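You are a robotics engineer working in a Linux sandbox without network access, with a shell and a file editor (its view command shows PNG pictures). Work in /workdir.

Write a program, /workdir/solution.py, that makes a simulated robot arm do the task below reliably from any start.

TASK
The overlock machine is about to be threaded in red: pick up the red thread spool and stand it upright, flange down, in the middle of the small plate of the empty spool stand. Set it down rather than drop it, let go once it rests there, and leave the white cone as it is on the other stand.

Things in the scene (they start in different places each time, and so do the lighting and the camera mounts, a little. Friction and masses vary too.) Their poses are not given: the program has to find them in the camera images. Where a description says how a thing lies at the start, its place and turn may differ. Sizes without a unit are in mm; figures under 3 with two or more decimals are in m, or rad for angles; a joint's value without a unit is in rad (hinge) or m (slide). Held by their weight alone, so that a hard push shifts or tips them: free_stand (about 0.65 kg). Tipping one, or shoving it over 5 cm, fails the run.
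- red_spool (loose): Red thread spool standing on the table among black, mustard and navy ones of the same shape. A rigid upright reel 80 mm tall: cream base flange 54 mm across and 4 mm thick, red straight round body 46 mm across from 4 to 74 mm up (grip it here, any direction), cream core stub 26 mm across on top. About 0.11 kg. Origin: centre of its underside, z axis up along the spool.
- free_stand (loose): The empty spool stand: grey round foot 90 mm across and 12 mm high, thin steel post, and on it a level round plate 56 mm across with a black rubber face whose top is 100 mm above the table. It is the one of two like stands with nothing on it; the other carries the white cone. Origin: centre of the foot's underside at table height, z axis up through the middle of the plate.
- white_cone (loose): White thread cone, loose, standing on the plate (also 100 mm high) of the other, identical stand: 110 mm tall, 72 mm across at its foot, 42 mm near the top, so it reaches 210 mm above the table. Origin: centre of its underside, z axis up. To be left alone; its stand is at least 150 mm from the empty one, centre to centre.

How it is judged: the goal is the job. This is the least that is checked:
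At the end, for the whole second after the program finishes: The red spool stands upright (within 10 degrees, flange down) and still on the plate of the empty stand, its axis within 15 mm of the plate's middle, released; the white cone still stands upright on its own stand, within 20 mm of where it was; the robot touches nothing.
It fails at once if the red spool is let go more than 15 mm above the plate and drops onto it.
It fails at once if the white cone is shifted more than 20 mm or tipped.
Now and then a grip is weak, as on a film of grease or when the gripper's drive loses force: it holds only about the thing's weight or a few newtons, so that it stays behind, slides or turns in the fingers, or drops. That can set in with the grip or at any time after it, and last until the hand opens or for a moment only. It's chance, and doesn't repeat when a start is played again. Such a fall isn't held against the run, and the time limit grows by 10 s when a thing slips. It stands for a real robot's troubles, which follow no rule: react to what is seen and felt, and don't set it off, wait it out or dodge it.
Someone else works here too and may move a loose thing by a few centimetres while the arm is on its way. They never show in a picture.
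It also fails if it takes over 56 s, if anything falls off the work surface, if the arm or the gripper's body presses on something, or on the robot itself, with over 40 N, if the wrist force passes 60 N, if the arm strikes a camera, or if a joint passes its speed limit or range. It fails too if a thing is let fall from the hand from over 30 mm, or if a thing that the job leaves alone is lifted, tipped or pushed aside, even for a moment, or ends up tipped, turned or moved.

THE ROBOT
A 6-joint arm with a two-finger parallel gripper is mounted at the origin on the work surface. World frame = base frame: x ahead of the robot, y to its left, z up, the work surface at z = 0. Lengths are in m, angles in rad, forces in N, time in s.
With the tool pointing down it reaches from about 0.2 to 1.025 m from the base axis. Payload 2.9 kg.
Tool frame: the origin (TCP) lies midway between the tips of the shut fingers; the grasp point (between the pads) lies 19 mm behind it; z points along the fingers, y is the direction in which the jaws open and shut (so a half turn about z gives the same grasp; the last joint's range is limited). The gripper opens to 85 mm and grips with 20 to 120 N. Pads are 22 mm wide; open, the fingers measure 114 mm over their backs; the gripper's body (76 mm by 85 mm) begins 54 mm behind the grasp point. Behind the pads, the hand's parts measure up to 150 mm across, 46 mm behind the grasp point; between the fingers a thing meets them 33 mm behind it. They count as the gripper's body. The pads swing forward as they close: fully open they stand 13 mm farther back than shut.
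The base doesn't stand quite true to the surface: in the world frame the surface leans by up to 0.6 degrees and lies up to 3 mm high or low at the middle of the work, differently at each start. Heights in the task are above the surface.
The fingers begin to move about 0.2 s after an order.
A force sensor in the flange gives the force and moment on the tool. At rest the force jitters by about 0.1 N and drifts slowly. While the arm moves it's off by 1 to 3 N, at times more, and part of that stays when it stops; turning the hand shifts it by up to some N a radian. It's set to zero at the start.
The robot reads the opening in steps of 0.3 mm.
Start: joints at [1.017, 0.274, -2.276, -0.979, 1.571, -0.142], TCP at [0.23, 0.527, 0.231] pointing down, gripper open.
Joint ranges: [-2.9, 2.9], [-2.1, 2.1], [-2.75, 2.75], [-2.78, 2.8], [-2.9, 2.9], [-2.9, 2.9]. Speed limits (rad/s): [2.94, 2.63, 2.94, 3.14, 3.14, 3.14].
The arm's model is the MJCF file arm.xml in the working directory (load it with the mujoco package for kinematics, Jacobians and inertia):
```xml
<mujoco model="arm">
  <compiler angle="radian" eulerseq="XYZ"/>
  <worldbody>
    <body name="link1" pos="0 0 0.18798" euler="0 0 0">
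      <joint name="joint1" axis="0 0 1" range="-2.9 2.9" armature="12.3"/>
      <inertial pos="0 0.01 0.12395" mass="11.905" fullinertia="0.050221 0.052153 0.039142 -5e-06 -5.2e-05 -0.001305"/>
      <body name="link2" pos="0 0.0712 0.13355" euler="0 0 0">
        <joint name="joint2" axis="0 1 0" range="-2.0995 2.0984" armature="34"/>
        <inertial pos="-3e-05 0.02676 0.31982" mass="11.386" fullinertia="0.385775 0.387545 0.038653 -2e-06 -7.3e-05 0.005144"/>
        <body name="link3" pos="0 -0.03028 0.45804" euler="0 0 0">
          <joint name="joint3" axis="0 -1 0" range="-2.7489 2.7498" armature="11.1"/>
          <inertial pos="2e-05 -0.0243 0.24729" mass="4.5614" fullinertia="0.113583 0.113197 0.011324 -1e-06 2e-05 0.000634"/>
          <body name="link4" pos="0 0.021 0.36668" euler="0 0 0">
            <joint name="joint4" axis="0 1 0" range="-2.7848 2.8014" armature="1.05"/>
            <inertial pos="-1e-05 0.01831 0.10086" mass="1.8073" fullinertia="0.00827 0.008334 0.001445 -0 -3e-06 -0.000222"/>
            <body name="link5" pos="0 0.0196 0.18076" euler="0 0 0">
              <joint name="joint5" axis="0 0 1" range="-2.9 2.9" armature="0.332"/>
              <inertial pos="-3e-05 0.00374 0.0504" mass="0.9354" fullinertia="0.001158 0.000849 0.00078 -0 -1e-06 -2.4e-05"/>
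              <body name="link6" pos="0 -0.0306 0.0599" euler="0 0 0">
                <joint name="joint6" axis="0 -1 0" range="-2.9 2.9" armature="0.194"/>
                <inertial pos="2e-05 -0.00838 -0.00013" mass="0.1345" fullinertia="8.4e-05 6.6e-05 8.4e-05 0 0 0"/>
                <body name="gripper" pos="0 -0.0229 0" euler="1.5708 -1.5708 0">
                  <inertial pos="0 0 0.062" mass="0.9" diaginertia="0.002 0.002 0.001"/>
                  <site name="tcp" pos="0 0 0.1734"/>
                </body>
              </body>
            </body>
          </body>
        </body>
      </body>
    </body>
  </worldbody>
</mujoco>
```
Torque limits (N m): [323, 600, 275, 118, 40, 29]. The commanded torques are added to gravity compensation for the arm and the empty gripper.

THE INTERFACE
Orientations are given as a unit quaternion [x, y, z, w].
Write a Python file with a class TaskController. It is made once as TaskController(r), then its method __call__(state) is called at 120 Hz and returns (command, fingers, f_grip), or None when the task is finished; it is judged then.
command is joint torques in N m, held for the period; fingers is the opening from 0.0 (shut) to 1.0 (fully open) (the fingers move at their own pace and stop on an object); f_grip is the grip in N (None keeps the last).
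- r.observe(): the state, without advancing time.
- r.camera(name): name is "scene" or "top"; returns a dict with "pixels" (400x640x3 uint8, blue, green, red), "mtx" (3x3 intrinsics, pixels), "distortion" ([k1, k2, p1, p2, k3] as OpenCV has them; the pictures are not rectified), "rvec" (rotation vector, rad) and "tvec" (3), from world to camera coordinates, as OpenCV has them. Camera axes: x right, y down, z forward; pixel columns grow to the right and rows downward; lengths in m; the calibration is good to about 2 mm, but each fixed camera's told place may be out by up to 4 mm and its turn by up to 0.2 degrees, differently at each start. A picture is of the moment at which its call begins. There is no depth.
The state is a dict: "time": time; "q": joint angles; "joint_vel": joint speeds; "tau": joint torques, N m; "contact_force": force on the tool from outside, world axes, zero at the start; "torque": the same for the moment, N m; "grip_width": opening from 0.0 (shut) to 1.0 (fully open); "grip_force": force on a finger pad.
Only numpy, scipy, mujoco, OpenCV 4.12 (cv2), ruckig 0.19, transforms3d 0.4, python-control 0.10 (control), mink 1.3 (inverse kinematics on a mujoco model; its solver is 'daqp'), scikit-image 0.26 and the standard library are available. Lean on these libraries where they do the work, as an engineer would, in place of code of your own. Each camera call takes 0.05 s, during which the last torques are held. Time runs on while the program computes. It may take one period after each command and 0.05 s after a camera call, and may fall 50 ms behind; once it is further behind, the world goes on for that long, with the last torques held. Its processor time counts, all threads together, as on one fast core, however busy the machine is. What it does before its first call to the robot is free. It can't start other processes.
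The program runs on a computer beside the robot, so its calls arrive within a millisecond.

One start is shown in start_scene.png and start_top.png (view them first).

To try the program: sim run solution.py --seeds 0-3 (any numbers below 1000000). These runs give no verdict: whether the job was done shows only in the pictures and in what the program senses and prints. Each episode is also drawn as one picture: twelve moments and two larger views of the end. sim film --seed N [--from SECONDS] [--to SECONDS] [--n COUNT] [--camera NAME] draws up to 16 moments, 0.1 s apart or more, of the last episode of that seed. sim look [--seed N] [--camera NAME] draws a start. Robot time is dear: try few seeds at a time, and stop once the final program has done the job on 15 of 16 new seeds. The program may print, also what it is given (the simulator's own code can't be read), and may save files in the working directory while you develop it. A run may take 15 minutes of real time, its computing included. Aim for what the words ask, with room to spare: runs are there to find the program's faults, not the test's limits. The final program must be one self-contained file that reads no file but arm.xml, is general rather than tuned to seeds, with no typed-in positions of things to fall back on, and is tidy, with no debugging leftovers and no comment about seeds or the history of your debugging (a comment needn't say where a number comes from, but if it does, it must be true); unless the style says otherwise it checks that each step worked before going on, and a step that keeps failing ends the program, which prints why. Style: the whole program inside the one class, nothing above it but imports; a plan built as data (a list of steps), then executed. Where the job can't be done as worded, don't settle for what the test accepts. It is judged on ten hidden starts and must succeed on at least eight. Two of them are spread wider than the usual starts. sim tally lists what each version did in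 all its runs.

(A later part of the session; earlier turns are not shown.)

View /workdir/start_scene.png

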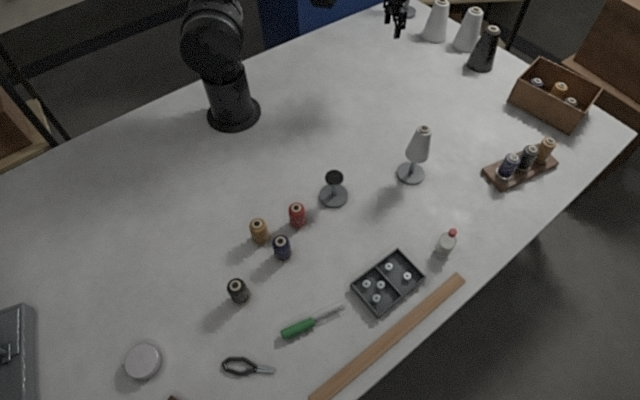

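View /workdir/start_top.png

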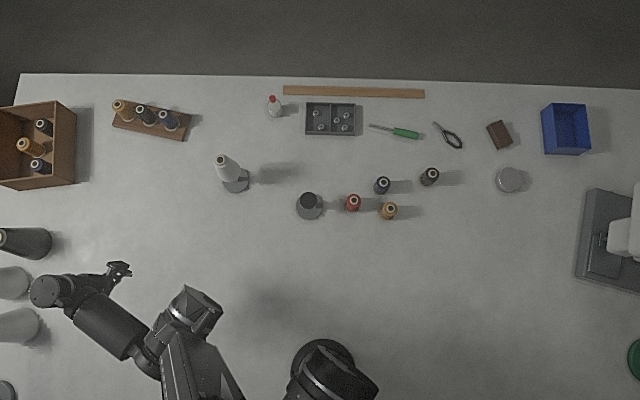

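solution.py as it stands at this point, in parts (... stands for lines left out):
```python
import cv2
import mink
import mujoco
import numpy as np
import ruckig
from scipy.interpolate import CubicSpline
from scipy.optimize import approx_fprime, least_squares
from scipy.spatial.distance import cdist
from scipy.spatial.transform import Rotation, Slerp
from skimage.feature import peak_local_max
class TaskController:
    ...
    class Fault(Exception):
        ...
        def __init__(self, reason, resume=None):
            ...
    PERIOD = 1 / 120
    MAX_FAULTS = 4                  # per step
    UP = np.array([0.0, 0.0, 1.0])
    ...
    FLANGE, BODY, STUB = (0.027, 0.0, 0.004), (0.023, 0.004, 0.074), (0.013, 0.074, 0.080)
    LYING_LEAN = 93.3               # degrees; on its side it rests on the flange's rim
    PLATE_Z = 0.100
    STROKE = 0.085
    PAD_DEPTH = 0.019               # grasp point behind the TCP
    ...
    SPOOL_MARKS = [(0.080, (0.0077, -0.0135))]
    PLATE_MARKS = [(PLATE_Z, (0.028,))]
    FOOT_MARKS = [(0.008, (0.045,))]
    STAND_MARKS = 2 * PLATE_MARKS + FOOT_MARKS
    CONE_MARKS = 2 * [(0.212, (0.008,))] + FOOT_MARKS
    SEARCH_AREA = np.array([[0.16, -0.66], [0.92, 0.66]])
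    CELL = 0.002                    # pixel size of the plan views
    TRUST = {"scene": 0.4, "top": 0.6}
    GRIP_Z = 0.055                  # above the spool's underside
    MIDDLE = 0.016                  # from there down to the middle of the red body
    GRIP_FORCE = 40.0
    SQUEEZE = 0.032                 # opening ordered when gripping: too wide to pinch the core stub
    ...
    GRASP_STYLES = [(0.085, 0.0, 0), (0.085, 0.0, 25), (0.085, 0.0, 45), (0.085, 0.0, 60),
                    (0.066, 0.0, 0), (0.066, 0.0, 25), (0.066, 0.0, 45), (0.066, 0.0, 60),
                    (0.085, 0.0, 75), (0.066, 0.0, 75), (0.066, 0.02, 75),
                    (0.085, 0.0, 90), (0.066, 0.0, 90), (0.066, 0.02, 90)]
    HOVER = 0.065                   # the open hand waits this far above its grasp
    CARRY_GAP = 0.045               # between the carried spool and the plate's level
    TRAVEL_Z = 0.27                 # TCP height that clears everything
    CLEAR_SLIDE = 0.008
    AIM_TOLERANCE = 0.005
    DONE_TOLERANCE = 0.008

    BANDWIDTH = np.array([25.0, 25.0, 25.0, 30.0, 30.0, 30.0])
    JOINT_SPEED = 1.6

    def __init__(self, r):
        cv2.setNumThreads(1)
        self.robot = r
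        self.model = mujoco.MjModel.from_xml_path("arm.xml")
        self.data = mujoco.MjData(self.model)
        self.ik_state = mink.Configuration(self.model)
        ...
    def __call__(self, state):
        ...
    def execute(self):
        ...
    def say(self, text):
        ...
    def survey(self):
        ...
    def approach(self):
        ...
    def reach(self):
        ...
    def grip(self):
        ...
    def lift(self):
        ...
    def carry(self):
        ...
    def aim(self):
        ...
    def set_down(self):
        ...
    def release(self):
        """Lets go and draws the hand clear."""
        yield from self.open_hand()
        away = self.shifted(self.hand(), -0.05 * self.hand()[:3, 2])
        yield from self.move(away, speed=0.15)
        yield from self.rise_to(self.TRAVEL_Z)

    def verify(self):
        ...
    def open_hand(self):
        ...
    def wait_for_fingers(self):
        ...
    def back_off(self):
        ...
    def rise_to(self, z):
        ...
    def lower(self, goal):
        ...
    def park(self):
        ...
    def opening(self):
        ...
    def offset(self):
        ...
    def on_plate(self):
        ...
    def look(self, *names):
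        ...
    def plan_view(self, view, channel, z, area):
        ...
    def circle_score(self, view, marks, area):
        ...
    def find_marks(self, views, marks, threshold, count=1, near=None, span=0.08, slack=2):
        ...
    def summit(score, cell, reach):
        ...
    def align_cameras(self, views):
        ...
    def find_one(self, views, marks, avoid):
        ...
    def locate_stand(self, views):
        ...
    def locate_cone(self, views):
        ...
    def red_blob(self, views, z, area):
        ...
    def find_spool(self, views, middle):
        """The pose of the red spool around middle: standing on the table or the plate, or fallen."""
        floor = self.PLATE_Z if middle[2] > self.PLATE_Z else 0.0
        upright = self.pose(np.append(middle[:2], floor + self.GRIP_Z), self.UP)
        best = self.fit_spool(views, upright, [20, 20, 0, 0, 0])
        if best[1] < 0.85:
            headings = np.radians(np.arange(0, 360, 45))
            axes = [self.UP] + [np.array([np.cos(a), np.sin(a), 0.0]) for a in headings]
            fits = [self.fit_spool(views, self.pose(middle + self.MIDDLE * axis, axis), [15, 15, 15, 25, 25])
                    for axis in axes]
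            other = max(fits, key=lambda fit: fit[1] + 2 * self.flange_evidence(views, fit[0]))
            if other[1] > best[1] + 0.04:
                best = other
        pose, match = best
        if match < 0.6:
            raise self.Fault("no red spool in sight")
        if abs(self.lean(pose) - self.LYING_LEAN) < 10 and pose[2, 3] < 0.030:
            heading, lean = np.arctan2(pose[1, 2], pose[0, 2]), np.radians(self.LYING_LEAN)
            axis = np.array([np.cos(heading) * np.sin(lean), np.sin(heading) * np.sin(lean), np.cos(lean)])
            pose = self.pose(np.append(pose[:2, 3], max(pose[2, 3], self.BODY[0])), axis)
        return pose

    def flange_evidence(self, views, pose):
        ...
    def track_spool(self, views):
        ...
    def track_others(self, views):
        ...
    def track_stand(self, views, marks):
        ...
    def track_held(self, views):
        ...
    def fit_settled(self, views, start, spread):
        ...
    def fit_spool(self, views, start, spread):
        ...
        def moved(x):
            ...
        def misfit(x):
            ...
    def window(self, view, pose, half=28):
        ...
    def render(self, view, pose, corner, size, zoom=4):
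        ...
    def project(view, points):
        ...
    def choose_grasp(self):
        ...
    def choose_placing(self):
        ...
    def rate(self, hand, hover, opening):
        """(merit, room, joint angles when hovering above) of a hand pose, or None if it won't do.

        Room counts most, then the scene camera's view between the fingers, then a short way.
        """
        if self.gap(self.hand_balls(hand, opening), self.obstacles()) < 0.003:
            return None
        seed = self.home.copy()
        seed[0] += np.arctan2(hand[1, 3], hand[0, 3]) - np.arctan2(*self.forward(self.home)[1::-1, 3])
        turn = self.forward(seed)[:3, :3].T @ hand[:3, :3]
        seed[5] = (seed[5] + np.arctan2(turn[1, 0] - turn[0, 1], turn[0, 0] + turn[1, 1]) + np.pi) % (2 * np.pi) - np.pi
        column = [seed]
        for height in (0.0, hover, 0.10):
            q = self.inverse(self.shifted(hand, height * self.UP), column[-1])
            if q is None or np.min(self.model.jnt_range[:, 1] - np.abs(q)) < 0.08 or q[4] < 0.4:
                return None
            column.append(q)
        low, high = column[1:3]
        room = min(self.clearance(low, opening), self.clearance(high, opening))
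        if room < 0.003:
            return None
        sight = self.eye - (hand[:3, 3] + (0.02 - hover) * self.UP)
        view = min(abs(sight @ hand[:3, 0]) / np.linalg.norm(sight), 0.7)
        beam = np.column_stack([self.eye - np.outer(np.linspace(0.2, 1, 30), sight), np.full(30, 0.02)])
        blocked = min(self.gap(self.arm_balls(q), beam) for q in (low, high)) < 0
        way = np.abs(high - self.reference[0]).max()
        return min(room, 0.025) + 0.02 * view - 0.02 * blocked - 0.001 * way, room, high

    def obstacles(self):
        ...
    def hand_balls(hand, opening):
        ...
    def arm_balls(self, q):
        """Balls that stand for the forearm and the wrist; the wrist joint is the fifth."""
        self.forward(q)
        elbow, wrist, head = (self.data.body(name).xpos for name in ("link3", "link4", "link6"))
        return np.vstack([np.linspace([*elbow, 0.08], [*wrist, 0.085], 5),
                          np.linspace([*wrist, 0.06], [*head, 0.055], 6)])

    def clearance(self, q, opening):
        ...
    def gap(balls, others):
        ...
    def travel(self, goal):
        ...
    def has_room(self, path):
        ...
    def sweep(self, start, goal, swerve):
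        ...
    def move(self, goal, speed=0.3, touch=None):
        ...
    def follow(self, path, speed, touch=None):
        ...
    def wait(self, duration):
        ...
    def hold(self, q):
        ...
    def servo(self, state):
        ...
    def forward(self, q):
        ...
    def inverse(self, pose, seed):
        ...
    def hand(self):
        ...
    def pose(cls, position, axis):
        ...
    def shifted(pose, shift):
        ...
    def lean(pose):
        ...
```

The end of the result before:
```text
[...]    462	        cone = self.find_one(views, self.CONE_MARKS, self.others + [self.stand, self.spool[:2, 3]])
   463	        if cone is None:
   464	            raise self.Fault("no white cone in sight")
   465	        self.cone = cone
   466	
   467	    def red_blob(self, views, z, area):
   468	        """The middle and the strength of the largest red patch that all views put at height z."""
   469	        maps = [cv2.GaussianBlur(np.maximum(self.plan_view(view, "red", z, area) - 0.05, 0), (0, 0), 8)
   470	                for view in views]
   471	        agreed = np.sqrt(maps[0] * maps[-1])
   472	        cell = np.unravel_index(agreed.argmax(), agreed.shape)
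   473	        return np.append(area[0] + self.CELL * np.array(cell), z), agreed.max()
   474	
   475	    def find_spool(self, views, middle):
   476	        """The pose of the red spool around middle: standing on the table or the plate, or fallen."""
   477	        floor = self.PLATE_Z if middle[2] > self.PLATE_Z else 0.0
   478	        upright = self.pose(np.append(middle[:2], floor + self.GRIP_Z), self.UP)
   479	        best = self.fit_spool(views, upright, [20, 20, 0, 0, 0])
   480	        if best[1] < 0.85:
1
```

```bash
cd /workdir; python - <<'E'
s=open('solution.py').read()
def rep(a,b):
    global s
    assert s.count(a)==1,(s.count(a),a); s=s.replace(a,b)
rep("""        away = self.shifted(self.hand(), -0.05 * self.hand()[:3, 2])
        yield from self.move(away, speed=0.15)
""","")
rep("            if other[1] > best[1] + 0.04:","            if other[1] > best[1] + 0.04 and (self.lean(other[0]) > 12 or best[1] < 0.7):")
rep("""        seed[5] = (seed[5] + np.arctan2(turn[1, 0] - turn[0, 1], turn[0, 0] + turn[1, 1]) + np.pi) % (2 * np.pi) - np.pi
""","""        twist = np.arctan2(turn[1, 0] - turn[0, 1], turn[0, 0] + turn[1, 1])
        seed[5] = (seed[5] + twist + np.pi) % (2 * np.pi) - np.pi
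""")
rep("    CLEAR_SLIDE = 0.008\n    AIM_TOLERANCE = 0.005\n    DONE_TOLERANCE = 0.008\n","""    CLEAR_SLIDE = 0.008             # least slide in the fingers that is believed
    AIM_TOLERANCE = 0.005           # from the plate's middle, before letting go
    DONE_TOLERANCE = 0.008          # the same, afterwards
""")
rep("    JOINT_SPEED = 1.6\n","    JOINT_SPEED = 1.6               # rad/s\n")
rep("30.0, 30.0, 30.0])\n","30.0, 30.0, 30.0])     # of the joint servos, rad/s\n")
rep("the wrist joint is the fifth.","the one at index 4 is joint 4.")
open('solution.py','w').write(s)
E
sed -n '475,$p' solution.py; sim run solution.py --seeds 100-107 | grep -v drawn
```

```text
        floor = self.PLATE_Z if middle[2] > self.PLATE_Z else 0.0
        upright = self.pose(np.append(middle[:2], floor + self.GRIP_Z), self.UP)
        best = self.fit_spool(views, upright, [20, 20, 0, 0, 0])
        if best[1] < 0.85:
            headings = np.radians(np.arange(0, 360, 45))
            axes = [self.UP] + [np.array([np.cos(a), np.sin(a), 0.0]) for a in headings]
            fits = [self.fit_spool(views, self.pose(middle + self.MIDDLE * axis, axis), [15, 15, 15, 25, 25])
                    for axis in axes]
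            other = max(fits, key=lambda fit: fit[1] + 2 * self.flange_evidence(views, fit[0]))
            if other[1] > best[1] + 0.04 and (self.lean(other[0]) > 12 or best[1] < 0.7):
                best = other
        pose, match = best
        if match < 0.6:
            raise self.Fault("no red spool in sight")
        if abs(self.lean(pose) - self.LYING_LEAN) < 10 and pose[2, 3] < 0.030:
            heading, lean = np.arctan2(pose[1, 2], pose[0, 2]), np.radians(self.LYING_LEAN)
            axis = np.array([np.cos(heading) * np.sin(lean), np.sin(heading) * np.sin(lean), np.cos(lean)])
            pose = self.pose(np.append(pose[:2, 3], max(pose[2, 3], self.BODY[0])), axis)
        return pose

    def flange_evidence(self, views, pose):
        """How much creamier the corners of the flange's end are than those of the other end.

        Corners beside another spool, which may be the mustard one, are left out.
        """
        ends = []
        for z in (0.001, 0.077):
            samples = []
            for view in views:
                across = np.cross(pose[:3, 2], view["eye"] - pose[:3, 3])
                corners = (pose[:3, 3] + (z - self.GRIP_Z) * pose[:3, 2]
                           + np.outer([-0.025, -0.021, 0.021, 0.025], across / np.linalg.norm(across)))
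                pixels = np.float32(self.project(view, corners))[None]
                cream = cv2.remap(view["cream"], pixels, None, cv2.INTER_LINEAR)[0]
                samples += [value for value, corner in zip(cream, corners)
                            if all(np.linalg.norm(corner[:2] - xy) > 0.05 for xy in self.others)]
            if not samples:
                return 0.0
            ends.append(np.mean(samples))
        return np.clip(ends[0] - ends[1], -0.006, 0.006)

    def track_spool(self, views):
        """The spool's pose if it is still near where it was, at the same height."""
        freedom = [10, 10, 0, 0, 0 if self.lean(self.spool) < 45 else 10]
        best = self.fit_spool(views, self.spool, freedom)
        if best[1] < 0.8:
            middle = self.spool[:3, 3] - self.MIDDLE * self.spool[:3, 2]
            area = np.array([middle[:2] - 0.10, middle[:2] + 0.10])
            start = self.shifted(self.spool, self.red_blob(views, middle[2], area)[0] - middle)
            best = max(best, self.fit_spool(views, start, freedom), key=lambda fit: fit[1])
        if best[1] < 0.65:
            raise self.Fault("the spool is not where it was")
        return best[0]

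    def track_others(self, views):
        """Updates the places of the spools near the red one, and of the cone."""
        here = self.spool[:2, 3]
        for xy in self.find_marks(views, self.SPOOL_MARKS, 0.6, count=4, near=here, span=0.15):
            if np.linalg.norm(xy - here) > 0.04:
                self.others = [old for old in self.others if np.linalg.norm(old - xy) > 0.045] + [xy]
        cones = self.find_marks(views, self.CONE_MARKS, 0.7, near=self.cone, span=0.06)
        if cones and np.linalg.norm(cones[0] - self.cone) > 0.01:
            self.cone = cones[0]

    def track_stand(self, views, marks):
        """Returns whether the stand is seen, and updates its place if it has clearly moved."""
        faint = self.find_marks(views, marks, 0.33, near=self.stand, span=0.06)
        if faint and np.linalg.norm(faint[0] - self.stand) < 0.007:
            return True
        clear = self.find_marks(views, marks, 0.52, near=self.stand, span=0.06)
        if clear:
            self.stand = clear[0]
        return bool(clear)

    def track_held(self, views):
        """Updates how the spool sits in the hand, where it may have slid or turned.

        One camera cannot tell a slight slide from its own error, so only a clear one counts.
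        """
        expected = self.hand() @ self.held
        fits = [self.fit_settled(views, self.shifted(expected, -slide * self.UP), [2, 2, 15])
                for slide in (0.0, 0.02)]
        seen, match = fits[0] if fits[0][1] > fits[1][1] - 0.02 else fits[1]
        slide = expected[2, 3] - seen[2, 3]
        if slide < self.CLEAR_SLIDE:
            slide = 0.0
            seen, match = self.fit_settled(views, expected, [6, 6, 0])
        if match > 0.5:
            self.held = np.linalg.inv(self.hand()) @ seen
            self.slid += slide

    def fit_settled(self, views, start, spread):
        """Fits the spool's place, and its lean as well if that clearly fits better."""
        plain = self.fit_spool(views, start, spread + [0, 0])
        turned = self.fit_spool(views, plain[0], spread + [10, 10])
        return turned if turned[1] > plain[1] + 0.04 else plain

    def fit_spool(self, views, start, spread):
        """Fits the spool's red outline to the views; returns its pose and the match (up to 1).

        spread tells how far it is expected to be from start: along world x, y, z (mm),
        then tipping and swinging its axis (degrees). Zero holds a coordinate fixed.
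        """
        spread = np.array(spread, float)
        free = spread > 0
        windows = [self.window(view, start) for view in views]
        axis = start[:3, 2]
        tip = np.cross(self.UP, axis) if abs(axis[2]) < 0.9 else start[:3, 0]
        tip = tip / np.linalg.norm(tip)

        def moved(x):
            step = np.zeros(5)
            step[free] = x
            turn = Rotation.from_rotvec(np.radians(step[3] * tip + step[4] * np.cross(axis, tip)))
            pose = self.shifted(start, 1e-3 * step[:3])
            pose[:3, :3] = turn.as_matrix() @ start[:3, :3]
            return pose

        def misfit(x):
            pose, parts = moved(x), []
            for view, (corner, seen, hidden) in zip(views, windows):
                error = self.render(view, pose, corner, len(seen)) - seen
                parts.append(np.where(hidden & (error > 0), 0.0, error).ravel())
            return np.concatenate(parts + [x / spread[free]])

        result = least_squares(misfit, np.zeros(free.sum()), lambda x: approx_fprime(x, misfit, 0.8),
                               x_scale=spread[free], max_nfev=12, ftol=0.003)
        pose = moved(result.x)
        drawn = sum(np.sum(self.render(view, pose, corner, len(seen))[~hidden] ** 2)
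                    for view, (corner, seen, hidden) in zip(views, windows))
        red = sum(np.sum(seen ** 2) for _, seen, _ in windows)
        return pose, 1 - np.sum(result.fun[:-free.sum()] ** 2) / max(drawn, red, 10.0)

    def window(self, view, pose, half=28):
        """Around a pose: the window's corner, its redness (0 to 1) and where the view is blocked."""
        middle = pose[:3, 3] - self.MIDDLE * pose[:3, 2]
        corner = np.round(self.project(view, middle[None])[0]) - half
        size = 2 * half + 1
        red = cv2.getRectSubPix(view["red"], (size, size), tuple(corner + half))
        smooth = cv2.blur(red, (3, 3))
        peak = max(smooth.max(), 0.10)
        full = np.maximum(cv2.dilate(smooth, np.ones((5, 5))), 0.4 * peak)
        seen = np.clip((red / full - 0.1) / 0.65, 0, 1)

        pixels = np.mgrid[:size, :size][::-1].reshape(2, -1).T + corner
        rays = cv2.undistortPoints(pixels[:, None], view["mtx"], view["distortion"])[:, 0]
        rays = np.column_stack([rays, np.ones(len(rays))]) @ view["rotation"]
        rays /= np.linalg.norm(rays, axis=1, keepdims=True)
        balls = np.vstack([self.hand_balls(self.hand(), self.opening()), self.arm_balls(self.state["q"]),
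                           self.obstacles()])
        centres = balls[:, :3] - view["eye"]
        ranges = np.linalg.norm(centres, axis=1)
        before = (ranges < np.linalg.norm(middle - view["eye"]) + 0.005) & (balls[:, 2] > pose[2, 3] - 0.03)
        misses = ranges[before] ** 2 - (rays @ centres[before].T) ** 2
        hidden = (misses < (balls[before, 3] + 0.003) ** 2).any(1).reshape(size, size)
        return corner, seen, hidden

    def render(self, view, pose, corner, size, zoom=4):
        """The red part of the spool as the camera would see it in a window."""
        angles = np.linspace(0, 2 * np.pi, 20, endpoint=False)
        circle = np.outer(np.cos(angles), pose[:3, 0]) + np.outer(np.sin(angles), pose[:3, 1])
        from_above = (view["eye"] - pose[:3, 3]) @ pose[:3, 2] > 0
        canvas = np.zeros((size * zoom, size * zoom), np.uint8)
        for (radius, *ends), colour in ((self.BODY, 255), (self.STUB if from_above else self.FLANGE, 0)):
            rims = np.vstack([pose[:3, 3] + radius * circle + (z - self.GRIP_Z) * pose[:3, 2] for z in ends])
            outline = (self.project(view, rims) - corner + 0.5) * zoom - 0.5
            cv2.fillConvexPoly(canvas, cv2.convexHull(np.int32(np.round(16 * outline))), colour, shift=4)
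        image = cv2.resize(canvas, (size, size), interpolation=cv2.INTER_AREA) / np.float32(255)
        return cv2.GaussianBlur(image, (0, 0), 0.9)

    @staticmethod
    def project(view, points):
        local = (points - view["eye"]) @ view["rotation"].T
        return cv2.projectPoints(local, np.zeros(3), np.zeros(3), view["mtx"], view["distortion"])[0][:, 0]

    # ------------------------------------------------------------------ planning

    def choose_grasp(self):
        """Picks a grasp from the first styles that leave room; returns joint angles above it."""
        options = []
        for rank, (opening, lowered, slant) in enumerate(self.GRASP_STYLES):
            slant = np.radians(slant)
            spool = self.pose(self.spool[:3, 3] - lowered * self.spool[:3, 2], self.spool[:3, 2])
            for spin in np.radians(np.arange(0, 360, 15)):
                for roll in (0, np.pi) if slant else (0,):
                    grasp = spool.copy()
                    grasp[:3, :3] @= Rotation.from_euler("ZYZ", [spin, np.pi - slant, roll]).as_matrix()
                    if self.lean(grasp) < 130 or abs(grasp[2, 1]) > 0.13:
                        continue    # the hand must come from above with its jaws level
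                    grasp = self.shifted(grasp, (self.PAD_DEPTH - 0.006 * np.sin(slant)) * grasp[:3, 2])
                    rating = self.rate(grasp, self.HOVER, opening)
                    if rating:
                        merit, room, q = rating
                        options.append((merit - 0.001 * rank, room, opening, grasp, q))
                    yield
            if any(option[1] > 0.012 for option in options):
                break
        if not options:
            raise self.Fault("no room to grip the spool")
        _, _, self.span, self.grasp, q = max(options, key=lambda option: option[0])
        return q

    def choose_placing(self):
        """Joint angles that hold the spool upright above the plate with the most room."""
        options = []
        upright = self.pose(np.append(self.stand, self.PLATE_Z + self.GRIP_Z), self.UP)
        for spin in np.radians(np.arange(0, 360, 15)):
            upright[:3, :3] = Rotation.from_rotvec(spin * self.UP).as_matrix()
            rating = self.rate(upright @ np.linalg.inv(self.held), self.CARRY_GAP, self.span)
            if rating:
                options.append(rating)
            yield
        if not options:
            raise self.Fault("no room to set the spool down")
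        return max(options, key=lambda option: option[0])[2]

    def rate(self, hand, hover, opening):
        """(merit, room, joint angles when hovering above) of a hand pose, or None if it won't do.

        Room counts most, then the scene camera's view between the fingers, then a short way.
        """
        if self.gap(self.hand_balls(hand, opening), self.obstacles()) < 0.003:
            return None
        seed = self.home.copy()
        seed[0] += np.arctan2(hand[1, 3], hand[0, 3]) - np.arctan2(*self.forward(self.home)[1::-1, 3])
        turn = self.forward(seed)[:3, :3].T @ hand[:3, :3]
        twist = np.arctan2(turn[1, 0] - turn[0, 1], turn[0, 0] + turn[1, 1])
        seed[5] = (seed[5] + twist + np.pi) % (2 * np.pi) - np.pi
        column = [seed]
        for height in (0.0, hover, 0.10):
            q = self.inverse(self.shifted(hand, height * self.UP), column[-1])
            if q is None or np.min(self.model.jnt_range[:, 1] - np.abs(q)) < 0.08 or q[4] < 0.4:
                return None
            column.append(q)
        low, high = column[1:3]
        room = min(self.clearance(low, opening), self.clearance(high, opening))
        if room < 0.003:
            return None
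        sight = self.eye - (hand[:3, 3] + (0.02 - hover) * self.UP)
        view = min(abs(sight @ hand[:3, 0]) / np.linalg.norm(sight), 0.7)
        beam = np.column_stack([self.eye - np.outer(np.linspace(0.2, 1, 30), sight), np.full(30, 0.02)])
        blocked = min(self.gap(self.arm_balls(q), beam) for q in (low, high)) < 0
        way = np.abs(high - self.reference[0]).max()
        return min(room, 0.025) + 0.02 * view - 0.02 * blocked - 0.001 * way, room, high

    def obstacles(self):
        """Balls (x, y, z, radius) that stand for the things to keep clear of."""
        balls = [(*xy, z, 0.027) for xy in self.others for z in (0.02, 0.04, 0.06)]
        around = [np.array([np.cos(a), np.sin(a)]) for a in np.radians(np.arange(0, 360, 45))]
        for xy in (self.stand, self.cone):
            if xy is not None:
                balls += [(*(xy + 0.034 * d), 0.002, 0.013) for d in around]
                balls += [(*(xy + 0.020 * d), 0.094, 0.010) for d in around]
                balls += [(*xy, z, 0.010) for z in (0.03, 0.05, 0.07)]
        if self.cone is not None:
            balls += [(*self.cone, z, r) for z, r in ((0.115, 0.040), (0.15, 0.035), (0.19, 0.029))]
        return np.array(balls).reshape(-1, 4)

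    @staticmethod
    def hand_balls(hand, opening):
        """Balls that stand for the gripper."""
        half = opening / 2
        finger = [(half + 0.005, -0.018, 0.012), (half + 0.005, -0.033, 0.012), (half + 0.010, -0.048, 0.015),
                  (half + 0.015, -0.066, 0.021), (0.045, -0.088, 0.022), (0.018, -0.072, 0.020)]
        balls = np.array([(0, side * y, z, r) for y, z, r in finger for side in (1, -1)]
                         + [(0, 0, z, 0.046) for z in (-0.105, -0.135, -0.165, -0.2)])
        balls[:, :3] = balls[:, :3] @ hand[:3, :3].T + hand[:3, 3]
        return balls

    def arm_balls(self, q):
        """Balls that stand for the forearm and the wrist; the one at index 4 is joint 4."""
        self.forward(q)
        elbow, wrist, head = (self.data.body(name).xpos for name in ("link3", "link4", "link6"))
        return np.vstack([np.linspace([*elbow, 0.08], [*wrist, 0.085], 5),
                          np.linspace([*wrist, 0.06], [*head, 0.055], 6)])

    def clearance(self, q, opening):
        """Least room between the robot and the things, the table or its own base."""
        arm = self.arm_balls(q)
        balls = np.vstack([arm, self.hand_balls(self.forward(q), opening)])
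        return min(self.gap(balls, self.obstacles()), np.min(arm[:, 2] - arm[:, 3]) - 0.03,
                   np.hypot(*arm[4, :2]) - 0.16)

    @staticmethod
    def gap(balls, others):
        return np.min(cdist(balls[:, :3], others[:, :3]) - balls[:, 3:] - others[:, 3])

    def travel(self, goal):
        """Goes to the joint angles by the first way with room: straight, round the cone, or above all."""
        if goal is None:
            raise self.Fault("out of reach")
        speed = 0.45 if self.held is None else 0.27
        for swerve in (0.0, -0.05, -0.10, -0.15, 0.05, 0.10, 0.15):
            path = yield from self.sweep(self.reference[0], goal, swerve)
            if path is not None and self.has_room(path):
                yield from self.follow(path, speed)
                return
        end = self.forward(goal)
        height = self.TRAVEL_Z + (0.0 if self.held is None else 0.04)
        yield from self.rise_to(height)
        above = self.inverse(self.shifted(end, max(height - end[2, 3], 0.0) * self.UP), goal)
        path = None if above is None else (yield from self.sweep(self.reference[0], above, 0.0))
        if path is None:
            raise self.Fault("no way there")
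        yield from self.follow(path, speed)
        yield from self.move(end)

    def has_room(self, path):
        """Whether a path keeps well clear, or no less clear than its ends, with no load above the cone."""
        fine = CubicSpline(np.linspace(0, 1, len(path)), path)(np.linspace(0, 1, 3 * len(path)))
        room = np.array([self.clearance(q, self.span) for q in fine])
        if room.min() < min(0.035, room[0] - 0.002, room[-1] - 0.002):
            return False
        if self.held is None:
            return True
        apart = np.array([np.linalg.norm((self.forward(q) @ self.held)[:2, 3] - self.cone) for q in fine])
        return apart.min() > min(0.12, apart[0] - 0.005, apart[-1] - 0.005)

    def sweep(self, start, goal, swerve):
        """Joint angles along an arc about the base that bulges outwards by swerve, or None."""
        first, last = self.forward(start)[:3, 3], self.forward(goal)[:3, 3]
        count = 5 + int(max(np.linalg.norm(last - first) / 0.05, np.abs(goal - start).max() / 0.3))
        path = [start]
        for phase in np.linspace(0, np.pi, count)[1:-1]:
            u = (1 - np.cos(phase)) / 2 if swerve else phase / np.pi
            seed = start + u * (goal - start)
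            pose = self.forward(seed)
            radius = (1 - u) * np.hypot(*first[:2]) + u * np.hypot(*last[:2]) + swerve * np.sin(phase)
            pose[:2, 3] *= radius / np.hypot(*pose[:2, 3])
            pose[2, 3] = (1 - u) * first[2] + u * last[2]
            path.append(self.inverse(pose, seed))
            if path[-1] is None:
                return None
            yield
        return np.array(path + [goal])

    # ------------------------------------------------------------------ motion

    def move(self, goal, speed=0.3, touch=None):
        """Moves the hand in a straight line; returns whether a touch stopped it."""
        start = self.forward(self.reference[0])
        turn = Slerp([0, 1], Rotation.from_matrix([start[:3, :3], goal[:3, :3]]))
        line = goal[:3, 3] - start[:3, 3]
        path = [self.reference[0]]
        for u in np.linspace(0, 1, 3 + int(np.linalg.norm(line) / 0.04))[1:]:
            pose = self.shifted(start, u * line)
            pose[:3, :3] = turn(u).as_matrix()
            path.append(self.inverse(pose, path[-1]))
            if path[-1] is None:
                raise self.Fault("out of reach")
            yield
        return (yield from self.follow(np.array(path), speed, touch))

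    def follow(self, path, speed, touch=None):
        """Runs along joint angles; returns whether an upward force of touch stopped it.

        Stops with a Fault on a collision or if the spool is lost.
        """
        steps = np.linalg.norm(np.diff([self.forward(q)[:3, 3] for q in path], axis=0), axis=1)
        steps = np.maximum(steps, np.abs(np.diff(path, axis=0)).max(1) * speed / self.JOINT_SPEED)
        if steps.sum() < 3e-4:
            return False
        along = np.append(0.0, np.cumsum(np.maximum(steps, 1e-6)))
        curve = CubicSpline(along, path)
        limits, timing = ruckig.InputParameter(1), ruckig.Trajectory(1)
        limits.current_position, limits.target_position = [0.0], [along[-1]]
        limits.max_velocity, limits.max_acceleration, limits.max_jerk = [speed], [1.0], [6.0]
        ruckig.Ruckig(1).calculate(limits, timing)
        yield
        begun, unloaded = self.state["time"], self.state["contact_force"]
        fault = None
        while self.state["time"] - begun < timing.duration:
            (s,), (v,), (a,) = timing.at_time(self.state["time"] - begun)
            self.reference = (curve(s), curve(s, 1) * v, curve(s, 1) * a + curve(s, 2) * v * v)
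            force = self.state["contact_force"] - unloaded
            if touch and force[2] > touch:
                self.hold(self.state["q"])
                return True
            if np.linalg.norm(force) > 30 and force @ (self.forward(path[-1]) - self.hand())[:3, 3] < 0:
                self.hold(self.state["q"])
                raise self.Fault("the arm met something")
            if fault is None and self.held is not None and self.opening() < self.SQUEEZE + 0.005:
                fault = self.Fault("the spool slipped out of the fingers", resume="survey")
                limits.control_interface = ruckig.ControlInterface.Velocity
                limits.current_position, limits.current_velocity, limits.current_acceleration = [s], [v], [a]
                ruckig.Ruckig(1).calculate(limits, timing)
                begun = self.state["time"]
            yield
        self.hold(curve(timing.at_time(timing.duration)[0][0]))
        if fault:
            self.held = None
            raise fault
        return False

    def wait(self, duration):
        until = self.state["time"] + duration
        while self.state["time"] < until:
            yield

    def hold(self, q):
        self.reference = (np.array(q), np.zeros(6), np.zeros(6))

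    def servo(self, state):
        """Computed-torque tracking of the reference, with an integral term against friction."""
        q, velocity, acceleration = self.reference
        spring = self.BANDWIDTH ** 2 * (q - state["q"])
        damper = 1.6 * self.BANDWIDTH * (velocity - state["joint_vel"])
        self.integral = np.clip(self.integral + 5 * self.PERIOD * spring, -8, 8)
        self.data.qpos[:] = state["q"]
        mujoco.mj_fwdPosition(self.model, self.data)
        torque = np.zeros(6)
        mujoco.mj_mulM(self.model, self.data, torque, acceleration + spring + damper + self.integral)
        return torque

    # ------------------------------------------------------------------ kinematics

    def forward(self, q):
        self.data.qpos[:] = q
        mujoco.mj_kinematics(self.model, self.data)
        site, pose = self.data.site("tcp"), np.eye(4)
        pose[:3, :3], pose[:3, 3] = site.xmat.reshape(3, 3), site.xpos
        return pose

    def inverse(self, pose, seed):
        """Joint angles near seed that put the TCP at pose, or None."""
        self.ik_state.update(np.clip(seed, *(self.model.jnt_range * 0.96).T))
        self.ik_task.set_target(mink.SE3.from_matrix(pose))
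        for _ in range(25):
            if np.linalg.norm(self.ik_task.compute_error(self.ik_state)) < 5e-5:
                return self.ik_state.q.copy()
            step = mink.solve_ik(self.ik_state, [self.ik_task], 1.0, "daqp", 1e-8, limits=self.ik_limits)
            self.ik_state.integrate_inplace(step, 1.0)
        return None

    def hand(self):
        return self.forward(self.state["q"])

    @classmethod
    def pose(cls, position, axis):
        """A pose with z along axis and y level."""
        level = np.cross(cls.UP, axis)
        level = level / np.linalg.norm(level) if np.linalg.norm(level) > 1e-6 else np.array([0.0, 1.0, 0.0])
        pose = np.eye(4)
        pose[:3] = np.column_stack([np.cross(level, axis), level, axis, position])
        return pose

    @staticmethod
    def shifted(pose, shift):
        pose = pose.copy()
        pose[:3, 3] += shift
        return pose

    @staticmethod
    def lean(pose):
        """Angle of the z axis from the vertical, in degrees."""
        return np.degrees(np.arccos(np.clip(pose[2, 2], -1, 1)))
seed 100: ran (16.03 s, 0.48 s of it while the program computed)
  peaks (forces smoothed over 0.04 s; joint_speed as a share of its limit): {'wrist_N': 7.3, 'joint_speed': 0.29}
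  printed:
    [  0.5 s] spool at [ 0.572 -0.117  0.055], leaning 0 deg; stand at [0.602 0.147]; cone at [0.619 0.351]
    [ 12.9 s] resting 0.7 mm off the middle, -0.3 mm from the expected height
    [ 14.7 s] done: the spool stands 4.2 mm from the plate's middle
seed 101: ran (33.97 s, 0.69 s of it while the program computed)
  peaks (forces smoothed over 0.04 s; joint_speed as a share of its limit): {'wrist_N': 7.43, 'joint_speed': 0.35}
  printed:
    [  0.4 s] spool at [ 0.446 -0.32   0.055], leaning 0 deg; stand at [0.497 0.254]; cone at [0.548 0.127]
    [  8.6 s] lift failed: the spool slipped out of the fingers
    [ 13.7 s] spool at [ 0.447 -0.307  0.055], leaning 0 deg; stand at [0.497 0.254]; cone at [0.548 0.127]
    [ 30.9 s] resting 0.6 mm off the middle, -1.5 mm from the expected height
    [ 32.7 s] done: the spool stands 4.2 mm from the plate's middle
seed 102: ran (20.8 s, 0.55 s of it while the program computed)
  peaks (forces smoothed over 0.04 s; joint_speed as a share of its limit): {'wrist_N': 8.44, 'joint_speed': 0.51}; upsets: ['red_spool was moved 26 mm at 2.6 s']
  printed:
    [  0.5 s] spool at [ 0.509 -0.139  0.055], leaning 0 deg; stand at [0.486 0.214]; cone at [0.575 0.353]
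    [  3.5 s] things have moved (the spool by 29 mm)
    [ 17.7 s] resting 2.2 mm off the middle, +2.0 mm from the expected height
    [ 19.5 s] done: the spool stands 1.9 mm from the plate's middle
seed 103: ran (19.94 s, 0.42 s of it while the program computed)
  peaks (forces smoothed over 0.04 s; joint_speed as a share of its limit): {'wrist_N': 8.94, 'joint_speed': 0.52}; upsets: ['red_spool was moved 18 mm at 3.3 s']
  printed:
    [  0.5 s] spool at [0.583 0.002 0.055], leaning 0 deg; stand at [0.504 0.221]; cone at [0.507 0.067]
    [  4.3 s] things have moved (the spool by 16 mm)
    [ 16.9 s] resting 0.5 mm off the middle, -0.0 mm from the expected height
    [ 18.6 s] done: the spool stands 5.1 mm from the plate's middle
seed 104: ran (25.53 s, 0.47 s of it while the program computed)
  peaks (forces smoothed over 0.04 s; joint_speed as a share of its limit): {'wrist_N': 8.5, 'joint_speed': 0.4}
  printed:
    [  0.5 s] spool at [ 0.425 -0.265  0.055], leaning 0 deg; stand at [0.501 0.084]; cone at [0.574 0.307]
    [ 11.8 s] lift failed: weak grip, the spool slid 12 mm
    [ 22.4 s] resting 2.0 mm off the middle, -1.0 mm from the expected height
    [ 24.2 s] done: the spool stands 3.5 mm from the plate's middle
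seed 105: ran (18.64 s, 0.57 s of it while the program computed)
  peaks (forces smoothed over 0.04 s; joint_speed as a share of its limit): {'wrist_N': 7.4, 'joint_speed': 0.29}; upsets: ['red_spool was moved 29 mm at 3.2 s']
  printed:
    [  0.5 s] spool at [ 0.473 -0.303  0.055], leaning 0 deg; stand at [0.587 0.228]; cone at [0.532 0.336]
    [  4.0 s] things have moved (the spool by 28 mm)
    [ 15.6 s] resting 1.0 mm off the middle, -0.7 mm from the expected height
    [ 17.3 s] done: the spool stands 5.4 mm from the plate's middle
seed 106: ran (17.47 s, 0.5 s of it while the program computed)
  peaks (forces smoothed over 0.04 s; joint_speed as a share of its limit): {'wrist_N': 8.69, 'joint_speed': 0.24}
  printed:
    [  0.6 s] spool at [ 0.622 -0.211  0.055], leaning 0 deg; stand at [0.684 0.211]; cone at [0.556 0.051]
    [ 14.4 s] resting 0.2 mm off the middle, +2.9 mm from the expected height
    [ 16.2 s] done: the spool stands 3.1 mm from the plate's middle
seed 107: ran (16.77 s, 0.41 s of it while the program computed)
  peaks (forces smoothed over 0.04 s; joint_speed as a share of its limit): {'wrist_N': 7.71, 'joint_speed': 0.41}
  printed:
    [  0.5 s] spool at [ 0.657 -0.208  0.055], leaning 0 deg; stand at [0.495 0.089]; cone at [0.55  0.299]
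    [ 13.7 s] resting 2.3 mm off the middle, -0.4 mm from the expected height
    [ 15.5 s] done: the spool stands 4.6 mm from the plate's middle
8 run
```

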